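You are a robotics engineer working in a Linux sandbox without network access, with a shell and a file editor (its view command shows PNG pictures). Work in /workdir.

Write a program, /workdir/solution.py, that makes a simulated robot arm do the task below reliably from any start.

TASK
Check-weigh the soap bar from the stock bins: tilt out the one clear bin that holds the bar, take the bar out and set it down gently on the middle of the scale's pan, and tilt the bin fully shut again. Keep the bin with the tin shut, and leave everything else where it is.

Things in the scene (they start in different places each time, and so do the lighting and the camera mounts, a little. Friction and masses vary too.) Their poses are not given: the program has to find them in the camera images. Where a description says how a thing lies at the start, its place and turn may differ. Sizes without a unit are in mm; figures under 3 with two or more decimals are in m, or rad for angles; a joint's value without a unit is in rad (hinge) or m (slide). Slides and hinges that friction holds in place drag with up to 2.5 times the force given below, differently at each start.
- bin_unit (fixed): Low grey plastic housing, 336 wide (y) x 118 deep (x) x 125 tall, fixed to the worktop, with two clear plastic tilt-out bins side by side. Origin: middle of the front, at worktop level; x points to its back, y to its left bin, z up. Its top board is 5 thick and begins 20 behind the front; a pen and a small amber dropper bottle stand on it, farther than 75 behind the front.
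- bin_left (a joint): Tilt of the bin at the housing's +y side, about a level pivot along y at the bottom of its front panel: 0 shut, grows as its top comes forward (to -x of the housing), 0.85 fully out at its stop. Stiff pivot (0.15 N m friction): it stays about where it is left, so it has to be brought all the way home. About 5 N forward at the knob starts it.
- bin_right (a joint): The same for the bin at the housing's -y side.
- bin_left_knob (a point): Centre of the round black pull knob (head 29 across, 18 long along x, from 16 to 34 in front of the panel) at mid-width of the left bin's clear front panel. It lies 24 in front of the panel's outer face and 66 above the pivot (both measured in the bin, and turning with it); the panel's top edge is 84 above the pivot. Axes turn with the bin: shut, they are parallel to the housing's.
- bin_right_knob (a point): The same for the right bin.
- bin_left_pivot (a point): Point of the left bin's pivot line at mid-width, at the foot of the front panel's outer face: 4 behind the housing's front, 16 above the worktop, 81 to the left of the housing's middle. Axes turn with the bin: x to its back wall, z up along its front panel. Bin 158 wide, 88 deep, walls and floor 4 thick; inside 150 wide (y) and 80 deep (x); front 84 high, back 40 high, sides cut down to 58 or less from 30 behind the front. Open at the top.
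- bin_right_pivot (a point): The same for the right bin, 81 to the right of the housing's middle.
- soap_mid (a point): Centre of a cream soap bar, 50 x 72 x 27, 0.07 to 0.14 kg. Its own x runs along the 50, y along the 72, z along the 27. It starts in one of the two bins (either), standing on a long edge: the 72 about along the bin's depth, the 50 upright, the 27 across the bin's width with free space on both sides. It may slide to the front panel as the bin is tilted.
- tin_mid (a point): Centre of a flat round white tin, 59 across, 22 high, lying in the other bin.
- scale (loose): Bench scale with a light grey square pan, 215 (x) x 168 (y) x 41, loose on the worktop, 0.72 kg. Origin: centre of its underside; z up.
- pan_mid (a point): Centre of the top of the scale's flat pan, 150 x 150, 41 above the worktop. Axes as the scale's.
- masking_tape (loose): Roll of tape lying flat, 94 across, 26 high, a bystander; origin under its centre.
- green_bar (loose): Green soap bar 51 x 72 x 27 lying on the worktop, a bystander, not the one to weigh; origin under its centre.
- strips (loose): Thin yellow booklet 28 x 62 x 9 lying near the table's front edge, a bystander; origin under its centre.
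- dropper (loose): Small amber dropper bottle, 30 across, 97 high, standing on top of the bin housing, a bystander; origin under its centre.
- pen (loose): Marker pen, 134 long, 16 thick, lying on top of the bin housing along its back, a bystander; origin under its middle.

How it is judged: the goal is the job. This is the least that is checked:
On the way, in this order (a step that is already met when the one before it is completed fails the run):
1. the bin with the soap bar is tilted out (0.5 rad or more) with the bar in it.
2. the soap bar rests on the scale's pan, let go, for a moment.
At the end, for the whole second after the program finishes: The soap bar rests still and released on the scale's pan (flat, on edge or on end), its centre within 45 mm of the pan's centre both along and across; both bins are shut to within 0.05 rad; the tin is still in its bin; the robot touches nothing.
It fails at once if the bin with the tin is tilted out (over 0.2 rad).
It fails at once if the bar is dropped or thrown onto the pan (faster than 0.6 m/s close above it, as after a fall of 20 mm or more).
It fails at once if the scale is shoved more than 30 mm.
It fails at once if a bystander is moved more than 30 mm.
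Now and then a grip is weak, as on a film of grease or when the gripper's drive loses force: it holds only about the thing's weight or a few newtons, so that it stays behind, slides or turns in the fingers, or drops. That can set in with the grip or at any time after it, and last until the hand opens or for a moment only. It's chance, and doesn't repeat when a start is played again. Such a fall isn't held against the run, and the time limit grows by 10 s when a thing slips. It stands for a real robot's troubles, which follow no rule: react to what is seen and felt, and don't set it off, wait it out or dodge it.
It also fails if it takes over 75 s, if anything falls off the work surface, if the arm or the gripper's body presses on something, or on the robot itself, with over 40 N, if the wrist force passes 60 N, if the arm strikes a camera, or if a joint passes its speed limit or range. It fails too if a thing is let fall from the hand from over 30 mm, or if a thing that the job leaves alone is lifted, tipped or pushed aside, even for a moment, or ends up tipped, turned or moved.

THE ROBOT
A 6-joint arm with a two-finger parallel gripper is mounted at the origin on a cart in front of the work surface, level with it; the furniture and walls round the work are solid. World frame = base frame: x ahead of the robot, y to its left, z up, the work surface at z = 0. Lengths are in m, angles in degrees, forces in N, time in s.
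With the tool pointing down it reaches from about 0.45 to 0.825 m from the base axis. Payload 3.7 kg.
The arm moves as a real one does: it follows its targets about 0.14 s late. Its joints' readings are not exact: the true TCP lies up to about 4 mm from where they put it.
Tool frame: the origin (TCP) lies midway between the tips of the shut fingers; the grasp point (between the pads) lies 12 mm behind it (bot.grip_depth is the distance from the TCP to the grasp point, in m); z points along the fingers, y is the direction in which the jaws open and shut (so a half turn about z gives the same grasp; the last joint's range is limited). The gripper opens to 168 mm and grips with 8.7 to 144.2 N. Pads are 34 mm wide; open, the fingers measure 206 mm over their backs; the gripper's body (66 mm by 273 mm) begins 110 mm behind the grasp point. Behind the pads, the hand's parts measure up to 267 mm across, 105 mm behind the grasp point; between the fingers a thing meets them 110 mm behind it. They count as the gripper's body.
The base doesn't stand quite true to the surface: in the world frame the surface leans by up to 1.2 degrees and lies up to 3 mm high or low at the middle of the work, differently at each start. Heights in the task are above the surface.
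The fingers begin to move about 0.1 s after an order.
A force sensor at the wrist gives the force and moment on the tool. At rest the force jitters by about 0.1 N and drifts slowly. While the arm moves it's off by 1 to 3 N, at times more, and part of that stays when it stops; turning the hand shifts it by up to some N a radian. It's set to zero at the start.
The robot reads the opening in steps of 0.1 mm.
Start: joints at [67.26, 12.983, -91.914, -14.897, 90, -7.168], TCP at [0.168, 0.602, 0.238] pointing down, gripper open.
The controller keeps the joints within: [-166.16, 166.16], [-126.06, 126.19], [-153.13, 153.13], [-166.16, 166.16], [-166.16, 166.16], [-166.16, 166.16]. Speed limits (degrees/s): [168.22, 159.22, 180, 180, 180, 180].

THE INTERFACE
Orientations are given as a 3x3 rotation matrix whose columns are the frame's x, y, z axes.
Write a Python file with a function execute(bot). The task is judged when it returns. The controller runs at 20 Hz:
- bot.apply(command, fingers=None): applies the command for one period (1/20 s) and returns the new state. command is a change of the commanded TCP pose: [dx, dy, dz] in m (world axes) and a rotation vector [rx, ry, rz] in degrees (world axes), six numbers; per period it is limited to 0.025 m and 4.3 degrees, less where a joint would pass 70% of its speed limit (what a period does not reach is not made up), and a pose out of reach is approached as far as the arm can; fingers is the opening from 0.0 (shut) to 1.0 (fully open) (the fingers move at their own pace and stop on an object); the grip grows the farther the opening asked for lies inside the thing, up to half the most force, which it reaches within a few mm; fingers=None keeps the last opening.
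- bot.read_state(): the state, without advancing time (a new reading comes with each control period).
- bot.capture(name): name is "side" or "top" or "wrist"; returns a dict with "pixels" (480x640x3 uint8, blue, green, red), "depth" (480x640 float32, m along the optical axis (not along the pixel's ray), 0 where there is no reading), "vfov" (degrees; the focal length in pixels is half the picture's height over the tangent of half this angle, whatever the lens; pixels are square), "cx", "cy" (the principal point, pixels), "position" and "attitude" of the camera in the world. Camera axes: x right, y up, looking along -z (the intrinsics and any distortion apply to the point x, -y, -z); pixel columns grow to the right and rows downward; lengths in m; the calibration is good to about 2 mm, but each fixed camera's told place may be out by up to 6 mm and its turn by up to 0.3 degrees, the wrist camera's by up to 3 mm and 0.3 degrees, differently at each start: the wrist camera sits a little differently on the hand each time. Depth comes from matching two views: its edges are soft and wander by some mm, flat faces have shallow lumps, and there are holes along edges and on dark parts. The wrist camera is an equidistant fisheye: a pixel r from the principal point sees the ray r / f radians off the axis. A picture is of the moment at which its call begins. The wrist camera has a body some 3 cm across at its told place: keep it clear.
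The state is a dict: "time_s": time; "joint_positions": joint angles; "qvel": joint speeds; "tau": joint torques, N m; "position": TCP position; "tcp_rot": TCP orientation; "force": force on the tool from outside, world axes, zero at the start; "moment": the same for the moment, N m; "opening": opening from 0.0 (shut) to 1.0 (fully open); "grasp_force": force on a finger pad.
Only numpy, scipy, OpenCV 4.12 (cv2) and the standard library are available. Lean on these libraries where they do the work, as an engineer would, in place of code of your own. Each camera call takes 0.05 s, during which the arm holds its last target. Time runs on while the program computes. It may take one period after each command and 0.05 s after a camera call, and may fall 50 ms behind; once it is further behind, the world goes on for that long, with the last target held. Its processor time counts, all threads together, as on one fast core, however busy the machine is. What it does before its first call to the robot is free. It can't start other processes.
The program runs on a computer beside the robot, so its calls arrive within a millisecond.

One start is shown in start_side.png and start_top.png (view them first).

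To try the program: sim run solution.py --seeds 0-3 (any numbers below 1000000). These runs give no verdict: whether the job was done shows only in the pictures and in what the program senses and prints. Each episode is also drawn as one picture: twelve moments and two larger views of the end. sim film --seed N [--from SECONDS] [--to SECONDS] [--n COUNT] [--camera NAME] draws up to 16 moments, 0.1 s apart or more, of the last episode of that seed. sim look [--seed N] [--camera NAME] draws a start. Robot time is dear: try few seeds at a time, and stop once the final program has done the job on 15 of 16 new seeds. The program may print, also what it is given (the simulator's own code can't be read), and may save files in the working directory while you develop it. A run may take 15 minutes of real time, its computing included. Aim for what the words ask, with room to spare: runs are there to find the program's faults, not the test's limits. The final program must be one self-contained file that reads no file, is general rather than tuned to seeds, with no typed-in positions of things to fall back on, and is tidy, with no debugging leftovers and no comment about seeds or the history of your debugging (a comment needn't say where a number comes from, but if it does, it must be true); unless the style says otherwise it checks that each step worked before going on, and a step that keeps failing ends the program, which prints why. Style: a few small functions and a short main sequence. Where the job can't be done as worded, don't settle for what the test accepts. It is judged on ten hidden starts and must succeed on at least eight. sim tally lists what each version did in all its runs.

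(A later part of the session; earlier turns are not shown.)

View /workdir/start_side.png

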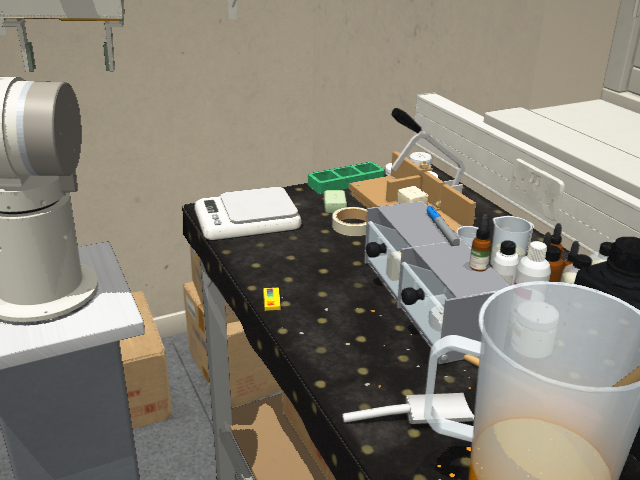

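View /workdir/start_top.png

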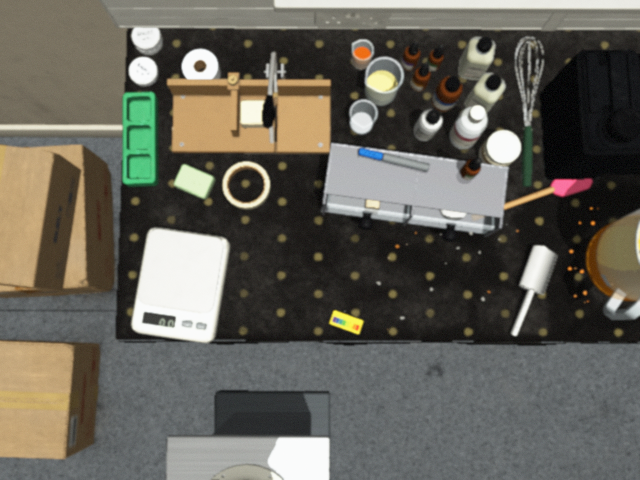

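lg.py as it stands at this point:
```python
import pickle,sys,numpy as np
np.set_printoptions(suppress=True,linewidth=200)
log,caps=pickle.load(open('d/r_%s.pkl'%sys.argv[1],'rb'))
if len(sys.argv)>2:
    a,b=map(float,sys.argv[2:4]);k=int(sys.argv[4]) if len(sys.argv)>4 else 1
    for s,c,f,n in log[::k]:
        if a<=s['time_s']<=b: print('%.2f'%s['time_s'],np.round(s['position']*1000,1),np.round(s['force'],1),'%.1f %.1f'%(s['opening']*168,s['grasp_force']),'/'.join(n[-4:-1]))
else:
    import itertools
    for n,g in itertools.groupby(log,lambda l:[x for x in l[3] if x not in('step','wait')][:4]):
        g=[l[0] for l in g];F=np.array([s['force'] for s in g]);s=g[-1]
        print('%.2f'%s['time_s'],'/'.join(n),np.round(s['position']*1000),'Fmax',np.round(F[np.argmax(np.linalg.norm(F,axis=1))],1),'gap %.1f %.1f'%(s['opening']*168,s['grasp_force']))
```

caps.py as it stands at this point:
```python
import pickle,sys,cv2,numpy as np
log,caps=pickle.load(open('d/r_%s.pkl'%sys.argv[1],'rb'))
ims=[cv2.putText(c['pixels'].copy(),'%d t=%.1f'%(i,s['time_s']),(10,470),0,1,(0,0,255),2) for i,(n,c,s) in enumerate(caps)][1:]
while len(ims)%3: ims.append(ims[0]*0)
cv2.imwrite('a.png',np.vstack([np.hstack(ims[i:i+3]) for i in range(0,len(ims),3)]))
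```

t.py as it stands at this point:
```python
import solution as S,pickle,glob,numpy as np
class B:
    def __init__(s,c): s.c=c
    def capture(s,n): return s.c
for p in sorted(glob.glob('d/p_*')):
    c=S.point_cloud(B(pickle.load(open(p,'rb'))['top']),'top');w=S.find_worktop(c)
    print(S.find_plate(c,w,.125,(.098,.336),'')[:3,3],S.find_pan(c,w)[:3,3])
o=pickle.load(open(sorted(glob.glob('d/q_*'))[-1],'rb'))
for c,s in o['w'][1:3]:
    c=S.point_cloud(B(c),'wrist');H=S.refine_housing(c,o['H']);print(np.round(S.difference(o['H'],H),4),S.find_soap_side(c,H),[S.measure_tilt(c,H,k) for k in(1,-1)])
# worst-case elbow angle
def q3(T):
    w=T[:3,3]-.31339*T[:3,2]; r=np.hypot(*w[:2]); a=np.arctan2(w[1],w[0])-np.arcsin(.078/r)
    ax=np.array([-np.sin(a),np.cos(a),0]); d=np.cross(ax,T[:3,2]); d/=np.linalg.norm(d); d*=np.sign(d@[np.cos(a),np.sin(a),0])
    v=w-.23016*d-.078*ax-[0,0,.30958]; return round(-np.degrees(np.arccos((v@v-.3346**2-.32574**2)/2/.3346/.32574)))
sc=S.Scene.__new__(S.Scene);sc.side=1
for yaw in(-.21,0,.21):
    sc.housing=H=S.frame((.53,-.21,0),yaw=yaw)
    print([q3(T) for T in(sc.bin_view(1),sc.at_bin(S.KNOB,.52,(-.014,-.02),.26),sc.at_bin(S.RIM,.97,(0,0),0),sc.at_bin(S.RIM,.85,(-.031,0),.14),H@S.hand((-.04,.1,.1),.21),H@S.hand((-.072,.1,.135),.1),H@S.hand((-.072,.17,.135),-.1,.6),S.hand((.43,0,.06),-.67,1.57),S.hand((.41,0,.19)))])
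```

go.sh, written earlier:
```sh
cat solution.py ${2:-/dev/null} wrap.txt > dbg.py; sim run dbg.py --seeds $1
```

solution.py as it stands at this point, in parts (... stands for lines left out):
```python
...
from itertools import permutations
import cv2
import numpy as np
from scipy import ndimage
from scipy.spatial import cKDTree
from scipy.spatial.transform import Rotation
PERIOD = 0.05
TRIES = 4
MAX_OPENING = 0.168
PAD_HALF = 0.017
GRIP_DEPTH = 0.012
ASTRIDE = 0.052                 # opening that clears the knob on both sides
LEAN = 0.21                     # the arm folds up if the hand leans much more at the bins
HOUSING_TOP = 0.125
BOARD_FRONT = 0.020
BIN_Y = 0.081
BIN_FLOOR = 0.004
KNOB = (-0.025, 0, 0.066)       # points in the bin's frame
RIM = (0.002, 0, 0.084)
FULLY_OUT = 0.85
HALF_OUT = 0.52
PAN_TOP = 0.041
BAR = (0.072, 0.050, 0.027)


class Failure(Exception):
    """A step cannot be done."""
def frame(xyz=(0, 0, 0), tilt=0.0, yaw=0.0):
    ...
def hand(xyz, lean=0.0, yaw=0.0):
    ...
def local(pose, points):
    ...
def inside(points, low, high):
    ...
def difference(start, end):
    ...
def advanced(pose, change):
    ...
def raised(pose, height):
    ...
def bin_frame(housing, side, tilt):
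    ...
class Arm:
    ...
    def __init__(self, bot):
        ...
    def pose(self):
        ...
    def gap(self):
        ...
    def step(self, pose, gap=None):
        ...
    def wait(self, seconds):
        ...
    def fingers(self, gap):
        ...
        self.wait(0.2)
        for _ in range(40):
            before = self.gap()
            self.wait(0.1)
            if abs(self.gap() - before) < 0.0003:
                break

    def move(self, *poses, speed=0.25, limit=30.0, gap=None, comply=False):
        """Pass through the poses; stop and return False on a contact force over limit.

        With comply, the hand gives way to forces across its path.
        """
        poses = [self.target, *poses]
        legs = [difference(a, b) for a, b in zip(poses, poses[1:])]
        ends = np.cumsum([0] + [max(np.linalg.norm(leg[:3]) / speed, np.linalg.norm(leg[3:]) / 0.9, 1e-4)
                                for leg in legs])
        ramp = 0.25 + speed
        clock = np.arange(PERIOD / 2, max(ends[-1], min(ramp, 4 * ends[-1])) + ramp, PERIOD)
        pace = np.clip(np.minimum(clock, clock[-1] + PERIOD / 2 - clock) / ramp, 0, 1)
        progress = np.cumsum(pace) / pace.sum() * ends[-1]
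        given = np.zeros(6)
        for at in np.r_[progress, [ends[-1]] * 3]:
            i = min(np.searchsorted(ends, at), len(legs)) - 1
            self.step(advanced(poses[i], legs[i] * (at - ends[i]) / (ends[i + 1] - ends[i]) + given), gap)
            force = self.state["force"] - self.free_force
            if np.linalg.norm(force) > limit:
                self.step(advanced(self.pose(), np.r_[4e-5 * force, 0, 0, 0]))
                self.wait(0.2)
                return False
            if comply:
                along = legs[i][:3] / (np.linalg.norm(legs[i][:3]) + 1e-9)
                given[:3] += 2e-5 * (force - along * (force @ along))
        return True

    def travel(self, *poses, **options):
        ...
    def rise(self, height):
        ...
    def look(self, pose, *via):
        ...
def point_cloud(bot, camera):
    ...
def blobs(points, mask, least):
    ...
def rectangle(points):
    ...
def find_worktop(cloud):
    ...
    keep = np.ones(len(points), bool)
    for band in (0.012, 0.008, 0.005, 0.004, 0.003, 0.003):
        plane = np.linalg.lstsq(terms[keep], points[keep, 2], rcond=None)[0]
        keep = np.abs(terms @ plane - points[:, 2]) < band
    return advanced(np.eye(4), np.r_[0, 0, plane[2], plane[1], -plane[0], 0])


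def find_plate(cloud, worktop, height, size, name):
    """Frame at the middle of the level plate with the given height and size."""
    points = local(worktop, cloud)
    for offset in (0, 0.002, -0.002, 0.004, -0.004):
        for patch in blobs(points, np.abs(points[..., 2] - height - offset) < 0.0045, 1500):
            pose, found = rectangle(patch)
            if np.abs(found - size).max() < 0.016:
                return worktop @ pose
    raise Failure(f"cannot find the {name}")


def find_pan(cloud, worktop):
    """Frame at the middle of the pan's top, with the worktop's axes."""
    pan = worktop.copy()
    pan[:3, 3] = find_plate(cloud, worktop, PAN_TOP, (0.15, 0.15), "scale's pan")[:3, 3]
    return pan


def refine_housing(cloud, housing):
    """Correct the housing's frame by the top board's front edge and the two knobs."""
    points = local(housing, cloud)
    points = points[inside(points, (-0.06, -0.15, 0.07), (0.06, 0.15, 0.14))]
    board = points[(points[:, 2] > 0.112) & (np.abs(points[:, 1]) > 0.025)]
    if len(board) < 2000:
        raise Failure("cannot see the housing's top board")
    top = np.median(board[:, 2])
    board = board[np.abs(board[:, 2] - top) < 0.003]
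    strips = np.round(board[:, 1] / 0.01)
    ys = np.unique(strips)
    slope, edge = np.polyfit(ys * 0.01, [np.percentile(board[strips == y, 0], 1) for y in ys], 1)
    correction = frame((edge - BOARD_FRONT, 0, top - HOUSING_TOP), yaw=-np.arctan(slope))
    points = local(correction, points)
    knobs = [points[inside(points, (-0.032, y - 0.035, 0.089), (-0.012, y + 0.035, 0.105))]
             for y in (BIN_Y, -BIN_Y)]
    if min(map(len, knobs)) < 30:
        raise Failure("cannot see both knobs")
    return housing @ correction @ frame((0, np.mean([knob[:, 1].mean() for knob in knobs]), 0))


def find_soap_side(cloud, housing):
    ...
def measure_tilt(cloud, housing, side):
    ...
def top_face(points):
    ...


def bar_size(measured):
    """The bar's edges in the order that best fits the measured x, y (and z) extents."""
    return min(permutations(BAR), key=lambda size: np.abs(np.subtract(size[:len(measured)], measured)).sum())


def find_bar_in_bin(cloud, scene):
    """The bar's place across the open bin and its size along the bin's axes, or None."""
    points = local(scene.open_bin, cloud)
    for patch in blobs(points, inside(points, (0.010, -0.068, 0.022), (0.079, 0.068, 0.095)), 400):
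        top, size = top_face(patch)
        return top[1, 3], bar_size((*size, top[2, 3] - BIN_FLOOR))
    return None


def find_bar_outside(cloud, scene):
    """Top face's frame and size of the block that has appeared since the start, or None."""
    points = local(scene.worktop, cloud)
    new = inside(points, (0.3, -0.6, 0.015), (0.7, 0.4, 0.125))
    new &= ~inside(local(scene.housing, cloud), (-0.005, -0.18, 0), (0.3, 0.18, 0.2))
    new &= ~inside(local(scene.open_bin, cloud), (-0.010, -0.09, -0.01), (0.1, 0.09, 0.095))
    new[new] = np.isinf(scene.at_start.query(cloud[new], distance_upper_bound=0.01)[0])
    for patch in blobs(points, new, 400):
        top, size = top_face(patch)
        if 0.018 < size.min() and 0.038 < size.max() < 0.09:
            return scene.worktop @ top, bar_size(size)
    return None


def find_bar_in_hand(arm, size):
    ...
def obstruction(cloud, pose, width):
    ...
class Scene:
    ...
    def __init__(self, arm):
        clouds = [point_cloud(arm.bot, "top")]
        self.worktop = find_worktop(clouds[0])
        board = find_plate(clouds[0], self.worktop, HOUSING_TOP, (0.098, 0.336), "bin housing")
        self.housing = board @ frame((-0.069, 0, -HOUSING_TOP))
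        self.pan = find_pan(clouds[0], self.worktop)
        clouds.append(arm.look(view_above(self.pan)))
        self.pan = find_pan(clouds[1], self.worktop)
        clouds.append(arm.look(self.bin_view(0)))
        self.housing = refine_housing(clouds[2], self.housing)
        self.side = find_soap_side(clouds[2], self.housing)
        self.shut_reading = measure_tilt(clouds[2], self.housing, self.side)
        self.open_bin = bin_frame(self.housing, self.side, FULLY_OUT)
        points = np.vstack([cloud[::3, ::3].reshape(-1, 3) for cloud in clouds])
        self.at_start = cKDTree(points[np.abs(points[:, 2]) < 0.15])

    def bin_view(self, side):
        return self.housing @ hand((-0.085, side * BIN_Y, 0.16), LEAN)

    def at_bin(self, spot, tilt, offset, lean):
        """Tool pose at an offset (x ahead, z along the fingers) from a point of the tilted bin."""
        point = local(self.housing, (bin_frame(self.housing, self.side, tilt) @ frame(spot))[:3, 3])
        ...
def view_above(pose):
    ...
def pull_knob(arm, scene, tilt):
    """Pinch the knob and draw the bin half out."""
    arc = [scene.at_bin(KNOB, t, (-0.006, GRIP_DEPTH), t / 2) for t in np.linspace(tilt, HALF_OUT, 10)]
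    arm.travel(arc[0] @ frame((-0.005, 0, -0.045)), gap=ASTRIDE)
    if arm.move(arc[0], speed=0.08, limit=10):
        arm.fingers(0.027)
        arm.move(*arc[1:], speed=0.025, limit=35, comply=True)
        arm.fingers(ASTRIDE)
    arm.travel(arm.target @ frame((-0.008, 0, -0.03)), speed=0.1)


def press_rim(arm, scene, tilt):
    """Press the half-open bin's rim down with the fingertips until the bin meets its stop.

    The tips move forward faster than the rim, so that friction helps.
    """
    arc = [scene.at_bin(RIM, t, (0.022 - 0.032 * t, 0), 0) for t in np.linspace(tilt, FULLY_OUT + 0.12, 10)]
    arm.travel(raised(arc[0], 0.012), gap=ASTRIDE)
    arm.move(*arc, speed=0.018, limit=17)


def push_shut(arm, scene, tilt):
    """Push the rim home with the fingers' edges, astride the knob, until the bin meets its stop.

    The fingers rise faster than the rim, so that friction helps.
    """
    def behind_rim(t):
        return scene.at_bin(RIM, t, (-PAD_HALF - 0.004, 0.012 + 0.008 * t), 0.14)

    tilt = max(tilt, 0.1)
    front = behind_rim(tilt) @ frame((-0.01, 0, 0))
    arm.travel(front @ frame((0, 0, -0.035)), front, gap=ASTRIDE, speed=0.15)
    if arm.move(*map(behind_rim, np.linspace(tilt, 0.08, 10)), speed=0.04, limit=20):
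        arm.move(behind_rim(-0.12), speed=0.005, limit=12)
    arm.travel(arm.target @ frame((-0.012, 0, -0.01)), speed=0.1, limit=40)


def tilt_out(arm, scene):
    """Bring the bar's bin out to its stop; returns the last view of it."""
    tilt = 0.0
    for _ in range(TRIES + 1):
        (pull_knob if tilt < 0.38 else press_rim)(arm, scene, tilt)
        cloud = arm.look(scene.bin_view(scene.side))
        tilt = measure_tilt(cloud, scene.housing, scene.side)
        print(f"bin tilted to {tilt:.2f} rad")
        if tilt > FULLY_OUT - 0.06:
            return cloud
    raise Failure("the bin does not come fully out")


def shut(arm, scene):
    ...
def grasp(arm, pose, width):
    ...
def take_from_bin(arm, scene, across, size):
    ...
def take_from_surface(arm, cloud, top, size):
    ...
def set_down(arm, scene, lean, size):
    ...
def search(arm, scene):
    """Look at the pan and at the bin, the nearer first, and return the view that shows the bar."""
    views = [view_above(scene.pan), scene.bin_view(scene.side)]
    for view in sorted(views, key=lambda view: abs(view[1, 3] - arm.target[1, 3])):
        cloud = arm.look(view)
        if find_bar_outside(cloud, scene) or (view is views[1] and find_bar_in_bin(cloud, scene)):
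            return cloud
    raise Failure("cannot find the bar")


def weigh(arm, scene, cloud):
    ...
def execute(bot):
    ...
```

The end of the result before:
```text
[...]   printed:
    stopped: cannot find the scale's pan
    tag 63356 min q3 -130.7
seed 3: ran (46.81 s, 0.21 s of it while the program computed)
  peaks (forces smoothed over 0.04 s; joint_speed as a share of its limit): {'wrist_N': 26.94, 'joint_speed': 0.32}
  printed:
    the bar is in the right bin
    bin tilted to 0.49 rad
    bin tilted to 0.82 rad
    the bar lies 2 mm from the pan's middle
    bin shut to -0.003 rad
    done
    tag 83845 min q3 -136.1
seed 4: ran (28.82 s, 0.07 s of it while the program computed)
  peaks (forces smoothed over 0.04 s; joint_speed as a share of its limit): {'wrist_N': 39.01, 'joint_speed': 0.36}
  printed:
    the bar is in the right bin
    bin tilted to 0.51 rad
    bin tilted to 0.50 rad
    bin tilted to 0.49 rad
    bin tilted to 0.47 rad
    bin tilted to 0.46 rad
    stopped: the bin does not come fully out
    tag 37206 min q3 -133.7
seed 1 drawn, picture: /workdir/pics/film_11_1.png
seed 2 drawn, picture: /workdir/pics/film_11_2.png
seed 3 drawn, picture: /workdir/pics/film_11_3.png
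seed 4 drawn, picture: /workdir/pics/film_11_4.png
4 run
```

```bash
cd /workdir; python3 lg.py 83055 | head -16; python3 lg.py 83055 8.5 11.5 1;  python3 lg.py 37206 | head -22;  python3 lg.py 37206 14.5 18 2; python3 lg.py 83845; python3 caps.py 63356; cp a.png b.png; python3 caps.py 37206
```

View /workdir/b.png

```text
2.60 __init__/look/travel/move [454. 131. 191.] Fmax [-1.5  2.8 -1.9] gap 168.0 0.0
2.65 __init__/look/travel [455. 131. 191.] Fmax [-0.3  0.4  0.1] gap 168.0 0.0
4.60 __init__/look/travel/move [ 476. -232.  158.] Fmax [-3.  -0.3 -4. ] gap 168.0 0.0
4.70 __init__/look/travel [ 477. -232.  159.] Fmax [-0.5 -0.  -0.1] gap 168.0 0.0
5.97 tilt_out/pull_knob/travel/move [ 532. -313.  110.] Fmax [3.  0.2 0.5] gap 52.0 0.0
6.12 tilt_out/pull_knob/travel [ 533. -314.  112.] Fmax [-0.6  0.5 -0. ] gap 52.0 0.0
7.17 tilt_out/pull_knob/move [ 537. -314.   67.] Fmax [-1.3 -1.3  0.4] gap 52.0 0.0
7.72 tilt_out/pull_knob/fingers [ 535. -318.   67.] Fmax [ 17.2 -33.8 -26.5] gap 27.7 28.4
8.02 tilt_out/pull_knob/move [ 535. -318.   67.] Fmax [ 15.1 -29.1 -20.7] gap 27.6 26.7
8.57 tilt_out/pull_knob/fingers [ 536. -319.   67.] Fmax [-3.7 -1.1  1.9] gap 52.0 0.0
9.42 tilt_out/pull_knob/travel/move [ 529. -319.   98.] Fmax [-1.3  0.5 -1.2] gap 52.0 0.0
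9.47 tilt_out/pull_knob/travel [ 529. -319.   97.] Fmax [-0.3  0.3 -0.2] gap 52.0 0.0
10.72 tilt_out/look/travel/move [ 481. -317.  159.] Fmax [ 4.3 -0.4  4. ] gap 52.0 0.0
10.87 tilt_out/look/travel [ 481. -316.  158.] Fmax [-0.5  0.3 -0.4] gap 52.0 0.0
12.07 tilt_out/pull_knob/travel/move [ 528. -314.  110.] Fmax [-1.3  2.2  1. ] gap 52.0 0.0
12.12 tilt_out/pull_knob/travel [ 528. -314.  110.] Fmax [-0.2  0.1  0.2] gap 52.0 0.0
8.52 [ 536.2 -318.6   67.3] [-0.6  0.2  0.3] 52.0 0.0 pull_knob/fingers/wait
8.57 [ 536.2 -318.6   67.3] [-0.6  0.1  0.1] 52.0 0.0 pull_knob/fingers/wait
8.62 [ 536.2 -318.6   67.4] [-0.5  0.2  0.1] 52.0 0.0 pull_knob/travel/move
8.67 [ 536.2 -318.6   67.4] [-0.6  0.3  0.2] 52.0 0.0 pull_knob/travel/move
8.72 [ 536.2 -318.6   67.4] [-0.4  0.1 -0.2] 52.0 0.0 pull_knob/travel/move
8.77 [ 536.  -318.4   67.6] [ 0.   0.2 -0.5] 52.0 0.0 pull_knob/travel/move
8.82 [ 535.5 -318.2   68.4] [-0.3 -0.2 -0.8] 52.0 0.0 pull_knob/travel/move
8.87 [ 535.  -318.2   70.1] [-0.7 -0.2 -0.8] 52.0 0.0 pull_knob/travel/move
8.92 [ 534.4 -318.3   72.7] [-1.3  0.5 -1.2] 52.0 0.0 pull_knob/travel/move
8.97 [ 533.8 -318.5   76.1] [-0.5 -0.3 -0.9] 52.0 0.0 pull_knob/travel/move
9.02 [ 533.  -318.6   80.1] [-0.6 -0.6 -1.2] 52.0 0.0 pull_knob/travel/move
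9.07 [ 532.2 -318.8   84.3] [-0.2  0.  -0.1] 52.0 0.0 pull_knob/travel/move
9.12 [ 531.5 -319.    88.3] [-0.9  0.   0.8] 52.0 0.0 pull_knob/travel/move
9.17 [ 531.  -319.2   91.9] [-0.6  0.1  0.6] 52.0 0.0 pull_knob/travel/move
9.22 [ 530.5 -319.3   94.6] [-0.2  0.3  1.4] 52.0 0.0 pull_knob/travel/move
9.27 [ 530.  -319.3   96.5] [-0.5  0.5  0.4] 52.0 0.0 pull_knob/travel/move
9.32 [ 529.6 -319.3   97.5] [-0.5  0.5  0.4] 52.0 0.0 pull_knob/travel/move
9.37 [ 529.3 -319.1   97.8] [-0.4  0.   0.5] 52.0 0.0 pull_knob/travel/move
9.42 [ 529.  -318.9   97.6] [-0.6  0.4 -0.5] 52.0 0.0 pull_knob/travel/move
9.47 [ 528.8 -318.8   97.4] [-0.3  0.3 -0.2] 52.0 0.0 pull_knob/travel/wait
9.52 [ 528.8 -318.8   97.4] [-0.3  0.1  0. ] 52.0 0.0 look/travel/move
9.57 [ 528.6 -318.7   97.3] [-0.1  0.2  0.2] 52.0 0.0 look/travel/move
9.62 [ 528.4 -318.5   97.2] [-0.4  0.3 -0.3] 52.0 0.0 look/travel/move
9.67 [ 528.1 -318.3   97.8] [ 0.   0.  -1.1] 52.0 0.0 look/travel/move
9.72 [ 527.9 -318.1   99.4] [-0.3  0.2 -1.1] 52.0 0.0 look/travel/move
9.77 [ 527.9 -318.1  102.5] [-0.5  0.2 -0.5] 52.0 0.0 look/travel/move
9.82 [ 528.1 -318.2  106.8] [ 0.7 -0.  -0.3] 52.0 0.0 look/travel/move
9.87 [ 528.3 -318.4  112.3] [ 0.4  0.1 -0.6] 52.0 0.0 look/travel/move
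9.92 [ 528.5 -318.6  118.8] [-0.6  0.4 -1.1] 52.0 0.0 look/travel/move
9.97 [ 528.6 -318.6  126.2] [-0.9  0.3 -2. ] 52.0 0.0 look/travel/move
10.02 [ 528.7 -318.7  134.4] [ 0.5  0.9 -1.2] 52.0 0.0 look/travel/move
10.07 [ 529.2 -318.9  142.9] [4.6 0.  1.4] 52.0 0.0 look/travel/move
10.12 [ 527.8 -318.6  149.3] [ 4.3 -0.4  4. ] 52.0 0.0 look/travel/move
10.17 [ 522.8 -318.2  152.7] [1.6 1.1 3.2] 52.0 0.0 look/travel/move
10.22 [ 515.8 -317.8  154.4] [ 0.3 -0.8  2.1] 52.0 0.0 look/travel/move
10.27 [ 508.8 -317.9  155.8] [-0.1 -0.8  1.6] 52.0 0.0 look/travel/move
10.32 [ 502.6 -318.1  157.1] [-0.3 -1.3  0.4] 52.0 0.0 look/travel/move
10.37 [ 497.3 -318.3  158.2] [-1.1 -0.5  1.1] 52.0 0.0 look/travel/move
10.42 [ 492.8 -318.4  158.9] [-1.9 -0.  -0.1] 52.0 0.0 look/travel/move
10.47 [ 489.1 -318.3  159.3] [-1.2 -0.2  0.2] 52.0 0.0 look/travel/move
10.52 [ 486.1 -318.2  159.6] [-1.  -0.9 -0.5] 52.0 0.0 look/travel/move
10.57 [ 483.8 -318.1  159.7] [-1.5  0.2 -0.8] 52.0 0.0 look/travel/move
10.62 [ 482.3 -318.   159.8] [-0.7 -0.1 -0.3] 52.0 0.0 look/travel/move
10.67 [ 481.6 -317.7  159.5] [-1.4  0.   0.2] 52.0 0.0 look/travel/move
10.72 [ 481.3 -317.3  159.1] [-0.8 -0.3 -0.2] 52.0 0.0 look/travel/move
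10.77 [ 481.4 -316.8  158.7] [-0.5  0.3 -0.4] 52.0 0.0 look/travel/wait
10.82 [ 481.4 -316.6  158.5] [-0.4  0.4  0. ] 52.0 0.0 look/travel/wait
10.87 [ 481.4 -316.5  158.3] [-0.4  0.2  0.1] 52.0 0.0 look/travel/wait
10.97 [ 481.2 -316.2  157.9] [-0.2  0.3  0.2] 52.0 0.0 pull_knob/travel/move
11.02 [ 481.2 -316.2  157.8] [-0.2  0.1  0.5] 52.0 0.0 pull_knob/travel/move
11.07 [ 481.2 -316.   157.3] [-1.1  0.5  0.2] 52.0 0.0 pull_knob/travel/move
11.12 [ 481.5 -316.1  156.8] [-0.9  0.2  0.2] 52.0 0.0 pull_knob/travel/move
11.17 [ 482.3 -316.3  156. ] [-1.2 -0.1  0.4] 52.0 0.0 pull_knob/travel/move
11.22 [ 483.7 -316.5  154.8] [-1.3  0.4  0.8] 52.0 0.0 pull_knob/travel/move
11.27 [ 485.6 -316.5  153.1] [-0.8  0.   0.7] 52.0 0.0 pull_knob/travel/move
11.32 [ 488.1 -316.4  150.7] [-1.3  2.2  1. ] 52.0 0.0 pull_knob/travel/move
11.37 [ 491.  -316.2  147.8] [-0.5  0.6  1.4] 52.0 0.0 pull_knob/travel/move
11.42 [ 494.3 -315.9  144.3] [-0.3  0.5 -0.7] 52.0 0.0 pull_knob/travel/move
11.47 [ 498.1 -315.6  140.5] [-0.2 -0.2 -0.5] 52.0 0.0 pull_knob/travel/move
2.70 __init__/look/travel/move [441.  82. 190.] Fmax [ 1.5  0.2 -3.1] gap 168.0 0.0
2.75 __init__/look/travel [441.  82. 191.] Fmax [-0.1  0.7  0.2] gap 168.0 0.0
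4.65 __init__/look/travel/move [ 493. -257.  157.] Fmax [-0.8  1.8 -2.8] gap 168.0 0.0
4.70 __init__/look/travel [ 494. -257.  157.] Fmax [0.5 0.5 0.2] gap 168.0 0.0
5.97 tilt_out/pull_knob/travel/move [ 537. -346.  112.] Fmax [-2.4  2.1  0.4] gap 52.0 0.0
6.07 tilt_out/pull_knob/travel [ 537. -346.  113.] Fmax [ 0.5  0.6 -0.3] gap 52.0 0.0
7.12 tilt_out/pull_knob/move [ 542. -348.   68.] Fmax [ 0.4  1.2 -1.1] gap 52.0 0.0
7.67 tilt_out/pull_knob/fingers [ 541. -350.   69.] Fmax [  5.9 -15.9 -12.1] gap 27.7 27.2
9.47 tilt_out/pull_knob/move [ 516. -345.   47.] Fmax [-5.5  7.7 17. ] gap 27.6 26.7
10.02 tilt_out/pull_knob/fingers [ 515. -345.   46.] Fmax [ 9.6 -5.8 -3.5] gap 52.0 0.0
10.87 tilt_out/pull_knob/travel/move [ 500. -343.   74.] Fmax [ 0.4  0.4 -1.6] gap 52.0 0.0
10.92 tilt_out/pull_knob/travel [ 500. -342.   74.] Fmax [ 0.1  0.9 -0.4] gap 52.0 0.0
12.17 tilt_out/look/travel/move [ 487. -338.  160.] Fmax [ 0.5  1.  -2.1] gap 52.0 0.0
12.32 tilt_out/look/travel [ 486. -337.  159.] Fmax [ 0.4  0.9 -0.4] gap 52.0 0.0
13.52 tilt_out/press_rim/travel/move [ 539. -346.   99.] Fmax [ 1.8  0.3 -1.5] gap 52.0 0.0
13.62 tilt_out/press_rim/travel [ 539. -347.  100.] Fmax [0.  0.7 0. ] gap 52.0 0.0
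14.67 tilt_out/press_rim/move [ 540. -347.   92.] Fmax [-17.   18.5  38.2] gap 52.0 0.1
15.92 tilt_out/look/travel/move [ 487. -338.  161.] Fmax [ 5.9 -0.2  2.5] gap 52.0 0.0
16.12 tilt_out/look/travel [ 487. -337.  159.] Fmax [-0.1  0.7 -0.5] gap 52.0 0.0
17.32 tilt_out/press_rim/travel/move [ 540. -347.  100.] Fmax [ 2.7  0.3 -0.4] gap 52.0 0.0
17.42 tilt_out/press_rim/travel [ 540. -347.  100.] Fmax [0.3 0.6 0.5] gap 52.0 0.0
18.47 tilt_out/press_rim/move [ 541. -347.   93.] Fmax [-16.   16.5  35.8] gap 52.0 0.2
14.52 [ 540.5 -347.5   91.5] [-12.3  14.4  27.4] 52.0 13.7 press_rim/move/wait
14.62 [ 540.2 -347.2   92.2] [0.8 0.4 1.5] 52.0 0.3 press_rim/move/wait
14.72 [ 539.7 -347.    92.1] [0.8 0.3 0.5] 52.0 0.3 look/travel/move
14.82 [ 539.2 -346.6   92.2] [ 0.6 -0.2 -0.1] 52.0 0.1 look/travel/move
14.92 [ 538.1 -345.6   94. ] [ 0.7  0.5 -2. ] 52.0 0.0 look/travel/move
15.02 [ 538.4 -345.8  101.7] [ 0.4  0.2 -1.8] 52.0 0.0 look/travel/move
15.12 [ 539.  -346.3  114.2] [ 0.4  1.1 -1.4] 52.0 0.0 look/travel/move
15.22 [ 539.2 -346.5  130.1] [ 1.  -0.2 -1.5] 52.0 0.0 look/travel/move
15.32 [ 538.4 -346.3  146.7] [ 5.9 -0.2  2.5] 52.0 0.0 look/travel/move
15.42 [ 526.5 -343.7  153.7] [1.6 0.2 1.7] 52.0 0.0 look/travel/move
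15.52 [ 511.5 -341.8  157.2] [-1.3 -0.  -0.1] 52.0 0.0 look/travel/move
15.62 [ 500.2 -340.6  159.8] [-1.5  0.5  0.4] 52.0 0.0 look/travel/move
15.72 [ 492.3 -339.4  160.7] [-1.1 -0.1  0.2] 52.0 0.0 look/travel/move
15.82 [ 487.8 -338.6  160.9] [-1.8  0.9 -0.1] 52.0 0.0 look/travel/move
15.92 [ 486.6 -338.1  160.5] [ 0.2  0.1 -0.3] 52.0 0.0 look/travel/move
16.02 [ 486.7 -337.5  159.9] [ 0.   0.2 -0.2] 52.0 0.0 look/travel/wait
16.12 [ 486.6 -337.2  159.3] [ 0.4  0.5 -0.2] 52.0 0.0 look/travel/wait
16.27 [ 486.4 -337.   158.9] [-0.2  0.1  0.3] 52.0 0.0 press_rim/travel/move
16.37 [ 486.7 -337.3  157.9] [-0.6  0.5 -0. ] 52.0 0.0 press_rim/travel/move
16.47 [ 489.1 -338.6  155.5] [-1.7  0.3  1.1] 52.0 0.0 press_rim/travel/move
16.57 [ 494.2 -339.5  150.5] [-0.2 -1.1  0.2] 52.0 0.0 press_rim/travel/move
16.67 [ 501.2 -340.6  142.8] [ 0.1 -0.1  0.5] 52.0 0.0 press_rim/travel/move
16.77 [ 510.3 -342.1  133.1] [0.8 0.7 0.8] 52.0 0.0 press_rim/travel/move
16.87 [ 520.2 -343.4  122.1] [0.6 1.6 0. ] 52.0 0.0 press_rim/travel/move
16.97 [ 528.3 -344.2  112. ] [ 0.8  0.4 -0. ] 52.0 0.0 press_rim/travel/move
17.07 [ 534.3 -345.   104.8] [ 1.8  0.6 -0.1] 52.0 0.0 press_rim/travel/move
17.17 [ 538.3 -345.7  100.6] [ 0.8  0.7 -0.3] 52.0 0.0 press_rim/travel/move
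17.27 [ 539.9 -346.3   99.3] [ 0.6  0.1 -0.6] 52.0 0.0 press_rim/travel/move
17.37 [ 540.3 -347.   100.2] [0.3 0.6 0.5] 52.0 0.0 press_rim/travel/wait
17.47 [ 540.4 -347.2  100.7] [0.6 0.4 0.1] 52.0 0.0 tilt_out/press_rim/move
17.57 [ 540.5 -347.3  100.9] [0.4 0.7 0.1] 52.0 0.0 tilt_out/press_rim/move
17.67 [ 540.5 -347.4  100.9] [ 0.6  1.  -0.2] 52.0 0.0 tilt_out/press_rim/move
17.77 [ 541.1 -347.9  100.5] [0.9 0.5 0.4] 52.0 0.0 tilt_out/press_rim/move
17.87 [ 541.2 -347.9   98.6] [0.3 0.5 0.4] 52.0 0.0 tilt_out/press_rim/move
17.97 [ 540.7 -347.6   96. ] [0.3 0.7 0.1] 52.0 0.0 tilt_out/press_rim/move
2.90 __init__/look/travel/move [429.  20. 191.] Fmax [ 0.2  3.6 -1.3] gap 168.0 0.0
2.95 __init__/look/travel [429.  20. 191.] Fmax [-0.1 -0.4 -0.6] gap 168.0 0.0
4.75 __init__/look/travel/move [ 453. -298.  160.] Fmax [-1.2  3.1  0. ] gap 168.0 0.0
4.80 __init__/look/travel [ 454. -298.  160.] Fmax [-0.1 -0.1 -0.6] gap 168.0 0.0
6.07 tilt_out/pull_knob/travel/move [ 503. -375.  108.] Fmax [ 1.2 -1.1 -1.3] gap 52.0 0.0
6.22 tilt_out/pull_knob/travel [ 503. -376.  110.] Fmax [-0.5 -0.2 -0.1] gap 52.0 0.0
7.27 tilt_out/pull_knob/move [ 509. -376.   65.] Fmax [ 0.5 -0.1 -1.4] gap 52.0 0.0
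7.82 tilt_out/pull_knob/fingers [ 508. -379.   65.] Fmax [  9.9 -21.6 -16.6] gap 27.7 27.5
9.62 tilt_out/pull_knob/move [ 484. -377.   44.] Fmax [  8.3 -19.6 -13.4] gap 27.7 26.9
10.17 tilt_out/pull_knob/fingers [ 483. -377.   42.] Fmax [11.  -7.2 -6.5] gap 52.0 0.0
11.02 tilt_out/pull_knob/travel/move [ 467. -377.   69.] Fmax [-0.1 -1.3 -1.7] gap 52.0 0.0
11.07 tilt_out/pull_knob/travel [ 467. -376.   69.] Fmax [-0.  -0.2 -0.8] gap 52.0 0.0
12.32 tilt_out/look/travel/move [ 450. -373.  154.] Fmax [ 1.8 -0.1  2.1] gap 52.0 0.0
12.42 tilt_out/look/travel [ 450. -373.  154.] Fmax [-0.3 -0.4 -0.6] gap 52.0 0.0
13.62 tilt_out/press_rim/travel/move [ 508. -376.   97.] Fmax [-0.4 -1.1 -1.9] gap 52.0 0.0
13.67 tilt_out/press_rim/travel [ 508. -376.   97.] Fmax [ 0.1 -0.3 -0.1] gap 52.0 0.0
17.37 tilt_out/press_rim/move [ 472. -374.   67.] Fmax [13.2 -0.7 12.7] gap 52.0 0.5
18.62 tilt_out/look/travel/move [ 450. -374.  155.] Fmax [ 2.6 -0.7  5. ] gap 52.0 0.0
18.77 tilt_out/look/travel [ 450. -374.  155.] Fmax [-0.2  0.3 -0.4] gap 52.0 0.0
20.02 weigh/take_from_bin/grasp/travel [ 528. -385.  111.] Fmax [ 1.4 -1.4 -0.3] gap 55.0 0.0
21.47 weigh/take_from_bin/grasp/move [ 542. -386.   52.] Fmax [-1.  -0.9 -1. ] gap 55.0 0.0
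21.92 weigh/take_from_bin/grasp/fingers [ 542. -386.   52.] Fmax [-0.2 -1.9  0.8] gap 26.8 72.1
23.42 weigh/take_from_bin/move [ 497. -384.   94.] Fmax [ 0.6 -0.7 -2.5] gap 26.8 72.1
26.02 weigh/take_from_bin/travel/move [ 476. -124.  129.] Fmax [ 3.8 -0.9 -1.4] gap 26.8 72.1
26.07 weigh/take_from_bin/travel [ 476. -124.  129.] Fmax [ 0.1  0.  -2.1] gap 26.8 72.1
27.87 weigh/set_down/travel/move [446.  26. 121.] Fmax [-0.6  0.9 -4.1] gap 26.8 72.1
27.97 weigh/set_down/travel [446.  26. 121.] Fmax [ 0.3 -0.4 -1.7] gap 26.8 72.1
28.87 weigh/set_down/travel/move [447.  19.  96.] Fmax [ 0.  -0.2 -2.8] gap 26.8 72.1
28.97 weigh/set_down/travel [447.  19.  97.] Fmax [-0.  -0.  -1.9] gap 26.8 72.1
31.62 weigh/set_down/move [447.  19.  57.] Fmax [-1.1  1.4  7.8] gap 26.8 72.1
32.17 weigh/fingers [447.  19.  58.] Fmax [ 0.1 -0.3 -1.4] gap 52.0 0.0
35.12 weigh/search/look/travel [427.  26. 191.] Fmax [-0.5 -0.4  4.2] gap 52.0 0.0
37.30 shut/look/travel/move [ 449. -373.  153.] Fmax [-0.7  2.3  2.1] gap 52.0 0.0
37.35 shut/look/travel [ 450. -373.  154.] Fmax [ 0.4 -0.1  0.7] gap 52.0 0.0
38.65 shut/push_shut/travel/move [ 452. -373.   45.] Fmax [ 0.2 -0.1  2. ] gap 52.0 0.0
38.75 shut/push_shut/travel [ 452. -373.   46.] Fmax [ 0.5 -0.2  0.2] gap 52.0 0.0
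43.15 shut/push_shut/move [ 524. -377.   80.] Fmax [-13.    7.    9.3] gap 52.0 0.4
44.00 shut/push_shut/travel/move [ 510. -376.   89.] Fmax [-0.8 -0.7 -0.8] gap 52.0 0.0
44.05 shut/push_shut/travel [ 510. -376.   89.] Fmax [ 0.1 -0.1 -0.4] gap 52.0 0.0
45.30 shut/look/travel/move [ 450. -374.  155.] Fmax [ 3.4 -1.3  5. ] gap 52.0 0.0
45.40 shut/look/travel [ 450. -374.  154.] Fmax [ 0.3  0.3 -0.5] gap 52.0 0.0
```

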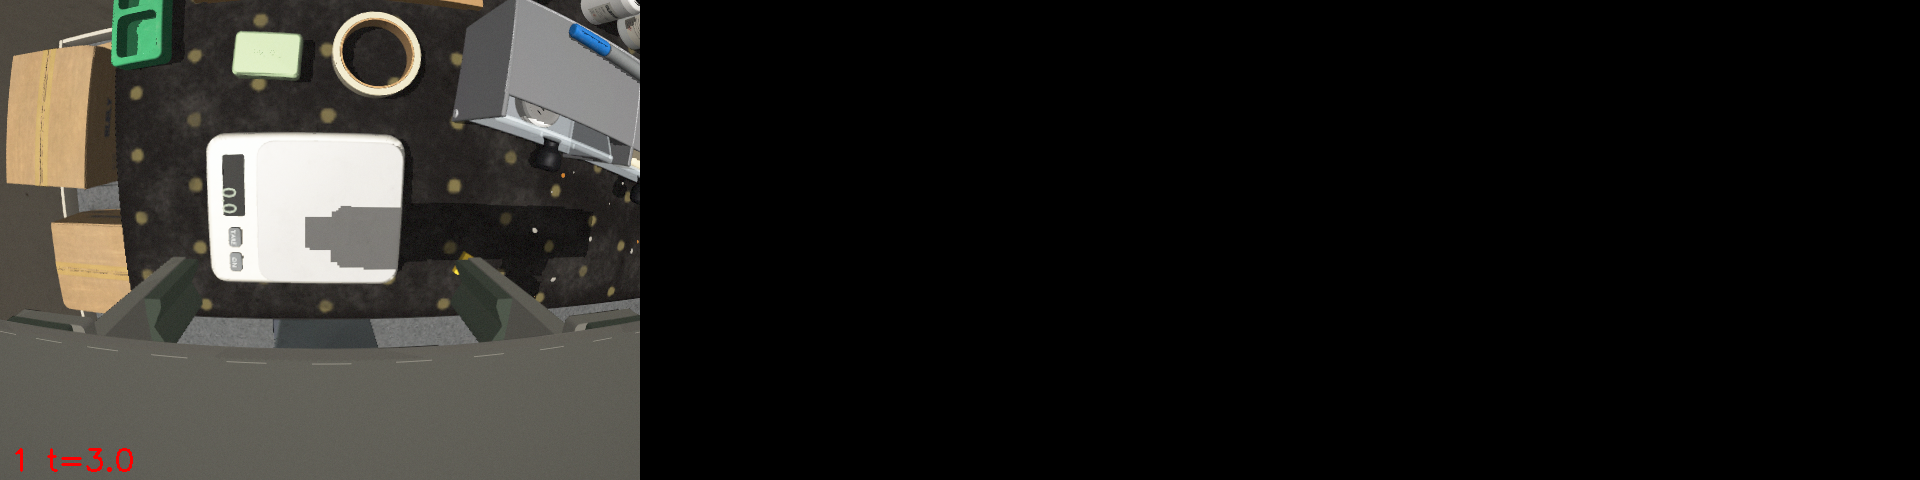

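```bash
cd /workdir; cat > t.py <<'E'
import solution as S,pickle,glob,numpy as np
np.set_printoptions(suppress=True,linewidth=200,precision=1)
class B:
    def __init__(s,c): s.c=c
    def capture(s,n): return s.c
for p in sorted(glob.glob('d/r_*')):
    log,caps=pickle.load(open(p,'rb'));print(p)
    C=[S.point_cloud(B(c),n) for n,c,s in caps[:3]]
    w=S.find_worktop(C[0]);pan=S.find_pan(C[0],w)
    for c in C[:2]:
        q=S.local(pan,c).reshape(-1,3);q=q[np.hypot(q[:,0],q[:,1])<.14]
        print(np.histogram(q[:,2]*1000,np.arange(-16,9))[0])
    for c,(n,_,s) in list(zip(C,caps))[1:]:
        F=(c.reshape(-1,3)-s['position'])@s['tcp_rot']*1000
        out=[]
        for sg in(1,-1):
            f=F*[1,sg,1]
            inner=f[S.inside(f,(-8,74,-55),(8,92,-15))]; edge=f[S.inside(f,(5,89,-90),(25,100,-25))]
            out+=[np.median(inner[:,1]),np.median(edge[:,0]),len(inner),len(edge)]
        print(np.array(out),s['opening'])
    print('cmd vs meas')
    P=log[0][0]['position']*0
    cmd=np.cumsum([l[1][:3] for l in log],0)+caps[0][2]['position']
    T=np.array([l[0]['time_s'] for l in log])
    print([np.round((s['position']-cmd[np.searchsorted(T,s['time_s'])-1])*1000,1) for n,c,s in caps[1:6]])
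E
python3 t.py
```

```text
d/r_37206.pkl
[131 153 200 262 268 275 341 344 432 483 552 629 735 759 734 588 503 388 253 135  85  33  20   3]
[  93  113  168  247  365 1042 2463 2388  878  359  247  120  104  119  192 1027 5322 8592 4157  555   16    0    0    0]
[  86.3   16.   782.  1510.    88.9   15.2  681.  1501. ] 1.0000654683966193
[  86.4   16.   775.  1490.    89.    15.2  664.  1491. ] 1.0000654683966193
cmd vs meas
[array([-0.2,  1.2,  0.7]), array([0.3, 1.1, 1.1]), array([0. , 0.5, 0.3]), array([0.8, 0.6, 0.9]), array([0.8, 0.6, 0.8])]
d/r_58039.pkl
[124 178 206 260 252 307 346 346 360 379 472 581 699 749 730 667 583 471 327 194  94  60  33   9]
[ 243  227  338 1237 2035 1208  419  233  138  132  222 1518 6266 8388 3351  399   12    0    0    0    0    0    0    0]
[  86.9   14.2  674.  1421.    88.4   13.7  577.  1450. ] 1.0000654683966193
[  86.8   14.1  684.  1459.    88.4   13.7  570.  1459. ] 1.0000654683966193
cmd vs meas
[array([-0.1,  1. ,  1. ]), array([0.4, 1. , 1.3]), array([-0. ,  1.1, -0.8]), array([0.9, 0.6, 0.8]), array([0.7, 0.4, 0.9])]
d/r_63356.pkl
[160 201 243 280 302 297 255 256 266 302 375 500 609 667 683 657 550 422 324 238 138  67  37  10]
[ 198   79  108  193  783 4038 7906 5422 1236   67    0    0    0    0    0    0    0    0    0    0    0    0    0    0]
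[  87.2   12.9  629.  1376.    88.7   12.7  547.  1377. ] 1.0000654683966193
cmd vs meas
[array([-0.1,  1.2,  1.2])]
d/r_83055.pkl
[230 259 308 299 327 287 246 272 258 302 404 526 643 713 746 687 614 449 307 168 120  52  22  13]
[ 179  206  234  244  616 1817 2012  808  368  213  129  151  488 2930 7442 6766 2039  191    3    0    0    0    0    0]
[  84.7   14.5  664.  1253.    90.6   13.2  432.  1390. ] 1.0000654683966193
[  84.5   14.5  676.  1196.    90.7   13.3  406.  1380. ] 1.0000654683966193
cmd vs meas
[array([-0.3,  1.2,  1.1]), array([0.4, 1. , 1.5]), array([0.8, 0.3, 1.5]), array([0.7, 0.4, 1.4]), array([0.7, 0.4, 1.4])]
d/r_83845.pkl
[ 96 145 177 273 234 321 315 346 388 386 460 569 661 716 723 670 594 419 311 169 109  43  21  11]
[2578 2477  983  427  189  112   93  115  137  561 3362 7484 6218 1591  131    2    0    0    0    0    0    0    0    0]
[  86.4   15.5  739.  1490.    89.2   14.9  664.  1498. ] 1.0000654683966193
[  86.6   15.3  724.  1478.    89.2   14.8  668.  1513. ] 1.0000654683966193
cmd vs meas
[array([-0.1,  1.2,  1.1]), array([0.3, 1.1, 1.4]), array([0.3, 0.6, 0.9]), array([0.9, 0.5, 1.8]), array([0.5, 0.2, 1.3])]
```

```bash
cd /workdir; head -8 ed.py > edh.py; cat edh.py - > ed2.py <<'E'
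rep('TRIES = 4\n','TRIES = 4\nGIVE = 1.3e-5                   # how far a complying hand yields per period, m/N\n')
rep('given[:3] += 2e-5 *','given[:3] += GIVE *')
rep('''    def move(self, *poses''','''    def pinch(self, wide, narrow):
        """Close slowly on a fixed thing, centring the hand on it by the force."""
        self.fingers(wide)
        jaws = self.target[:3, 1]
        for gap in np.r_[np.arange(wide, narrow, -0.0004), [narrow] * 6]:
            push = jaws @ (self.state["force"] - self.free_force)
            self.step(frame(2 * GIVE * push * jaws) @ self.target, gap)

    def move(self, *poses''')
between('def find_plate','def refine_housing','''def find_plate(cloud, worktop, height, size, name):
    """Frame at the middle of the level plate with about the given height and size."""
    points = local(worktop, cloud)
    for offset in sorted(np.arange(-0.014, 0.015, 0.002), key=abs):
        for patch in blobs(points, np.abs(points[..., 2] - height - offset) < 0.0045, 1500):
            pose, found = rectangle(patch)
            if np.abs(found - size).max() < 0.014:
                return worktop @ pose
    raise Failure(f"cannot find the {name}")


def find_pan(cloud, worktop):
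    """Frame at the middle of the pan's top, with the worktop's axes."""
    pan = worktop.copy()
    pan[:3, 3] = find_plate(cloud, worktop, PAN_TOP, (0.15, 0.15), "scale's pan")[:3, 3]
    return pan


''')
rep('(-0.06, -0.15, 0.07), (0.06, 0.15, 0.14))]','(-0.06, -0.15, 0.07), (0.06, 0.15, 0.145))]')
rep('(points[:, 2] > 0.112)','(points[:, 2] > 0.11)')
rep('''def find_bar_in_bin(cloud, scene):
    """The bar's place across the open bin and its size along the bin's axes, or None."""
    points = local(scene.open_bin, cloud)
    for patch in blobs(points, inside(points, (0.010, -0.068, 0.022), (0.079, 0.068, 0.095)), 400):''','''def find_bar_in_bin(cloud, tilted_bin):
    """The bar's place across the bin and its size along the bin's axes, or None."""
    points = local(tilted_bin, cloud)
    for patch in blobs(points, inside(points, (0.010, -0.068, 0.022), (0.079, 0.068, 0.078)), 300):''')
s=s.replace('find_bar_in_bin(cloud, scene)','find_bar_in_bin(cloud, scene.open_bin)')
between('        clouds = [point_cloud','    def bin_view','''        overview = point_cloud(arm.bot, "top")
        worktop = find_worktop(overview)
        board = find_plate(overview, worktop, HOUSING_TOP, (0.098, 0.336), "bin housing")
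        pan = find_pan(overview, worktop)

        pan_cloud = arm.look(view_above(pan))
        self.pan = find_pan(pan_cloud, worktop)
        top_camera_error = self.pan[:3, 3] - pan[:3, 3]
        self.worktop = self.pan @ frame((0, 0, -PAN_TOP))
        self.housing = frame(top_camera_error) @ board @ frame((-0.069, 0, -HOUSING_TOP))

        bins_cloud = arm.look(self.bin_view(0))
        self.housing = refine_housing(bins_cloud, self.housing)
        self.side = find_soap_side(bins_cloud, self.housing)
        self.shut_reading = measure_tilt(bins_cloud, self.housing, self.side)
        self.open_bin = bin_frame(self.housing, self.side, FULLY_OUT)

        clouds = overview + top_camera_error, pan_cloud, bins_cloud
        points = np.vstack([cloud[::3, ::3].reshape(-1, 3) for cloud in clouds])
        self.at_start = cKDTree(points[np.abs(points[:, 2]) < 0.15])

''')
rep('new = inside(points, (0.3, -0.6, 0.015), (0.7, 0.4, 0.125))','new = inside(points, (-0.2, -0.7, 0.015), (0.2, 0.2, 0.125))')
rep('''        arm.fingers(0.027)
        arm.move(*arc[1:], speed=0.025, limit=35, comply=True)''','''        arm.pinch(0.038, 0.027)
        centring = frame(arm.target[:3, 3] - arc[0][:3, 3])
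        arm.move(*[centring @ pose for pose in arc[1:]], speed=0.025, limit=35, comply=True)''')
between('def press_rim','def push_shut','''def pull_panel(arm, scene, tilt, cloud):
    """Reach into the half-open bin astride the bar and draw its panel forward to the stop."""
    bar = find_bar_in_bin(cloud, bin_frame(scene.housing, scene.side, tilt))
    if bar is None:
        raise Failure("the bar is not to be seen in the opened bin")
    spot = (0.004, bar[0], 0.072)
    arc = [scene.at_bin(spot, t, (PAD_HALF, 0), LEAN) for t in np.linspace(tilt, FULLY_OUT + 0.15, 10)]
    behind = arc[0] @ frame((0.006, 0, 0))
    arm.travel(behind @ frame((0, 0, -0.03)), gap=ASTRIDE)
    if arm.move(behind, speed=0.06, limit=10):
        arm.move(*arc, speed=0.016, limit=14)
        arm.travel(arm.target @ frame((0.004, 0, -0.01)), speed=0.05)


''')
rep('''    tilt = 0.0
    for _ in range(TRIES + 1):
        (pull_knob if tilt < 0.38 else press_rim)(arm, scene, tilt)
''','''    tilt, cloud = 0.0, None
    for _ in range(TRIES + 1):
        if tilt < 0.42:
            pull_knob(arm, scene, tilt)
        else:
            pull_panel(arm, scene, tilt, cloud)
''')
rep('HALF_OUT = 0.52','HALF_OUT = 0.54')
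rep('(-0.006, GRIP_DEPTH), t / 2)','(-0.006, GRIP_DEPTH), 0.45 * t)')
open('solution.py','w').write(s)
E
python3 ed2.py; bash go.sh 1,2,4,5
```

```text
seed 1: ran (15.37 s, 0.07 s of it while the program computed)
  peaks (forces smoothed over 0.04 s; joint_speed as a share of its limit): {'wrist_N': 16.84, 'joint_speed': 0.27}
  printed:
    the bar is in the right bin
    bin tilted to 0.51 rad
    Traceback (most recent call last):
      File "/workdir/dbg.py", line 553, in execute
        try: _execute(b)
             ~~~~~~~~^^^
      File "/workdir/dbg.py", line 533, in execute
        cloud = tilt_out(arm, scene)
      File "/workdir/dbg.py", line 419, in tilt_out
        pull_panel(arm, scene, tilt, cloud)
        ^^^^^^^^^^
    NameError: name 'pull_panel' is not defined
    
    tag 83055 min q3 -135.0
seed 2: ran (4.35 s)
  peaks (forces smoothed over 0.04 s; joint_speed as a share of its limit): {'wrist_N': 1.39, 'joint_speed': 0.24}
  printed:
    stopped: cannot find the scale's pan
    tag 63356 min q3 -130.7
seed 4: ran (15.32 s, 0.07 s of it while the program computed)
  peaks (forces smoothed over 0.04 s; joint_speed as a share of its limit): {'wrist_N': 15.11, 'joint_speed': 0.28}
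  printed:
    the bar is in the right bin
    bin tilted to 0.53 rad
    Traceback (most recent call last):
      File "/workdir/dbg.py", line 553, in execute
        try: _execute(b)
             ~~~~~~~~^^^
      File "/workdir/dbg.py", line 533, in execute
        cloud = tilt_out(arm, scene)
      File "/workdir/dbg.py", line 419, in tilt_out
        pull_panel(arm, scene, tilt, cloud)
        ^^^^^^^^^^
    NameError: name 'pull_panel' is not defined
    
    tag 37206 min q3 -133.7
seed 5: ran (15.27 s, 0.07 s of it while the program computed)
  peaks (forces smoothed over 0.04 s; joint_speed as a share of its limit): {'wrist_N': 15.34, 'joint_speed': 0.23}
  printed:
    the bar is in the left bin
    bin tilted to 0.52 rad
    Traceback (most recent call last):
      File "/workdir/dbg.py", line 553, in execute
        try: _execute(b)
             ~~~~~~~~^^^
      File "/workdir/dbg.py", line 533, in execute
        cloud = tilt_out(arm, scene)
      File "/workdir/dbg.py", line 419, in tilt_out
        pull_panel(arm, scene, tilt, cloud)
        ^^^^^^^^^^
    NameError: name 'pull_panel' is not defined
    
    tag 22342 min q3 -137.6
seed 1 drawn, picture: /workdir/pics/film_15_1.png
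seed 2 drawn, picture: /workdir/pics/film_15_2.png
seed 4 drawn, picture: /workdir/pics/film_15_4.png
seed 5 drawn, picture: /workdir/pics/film_15_5.png
4 run
```

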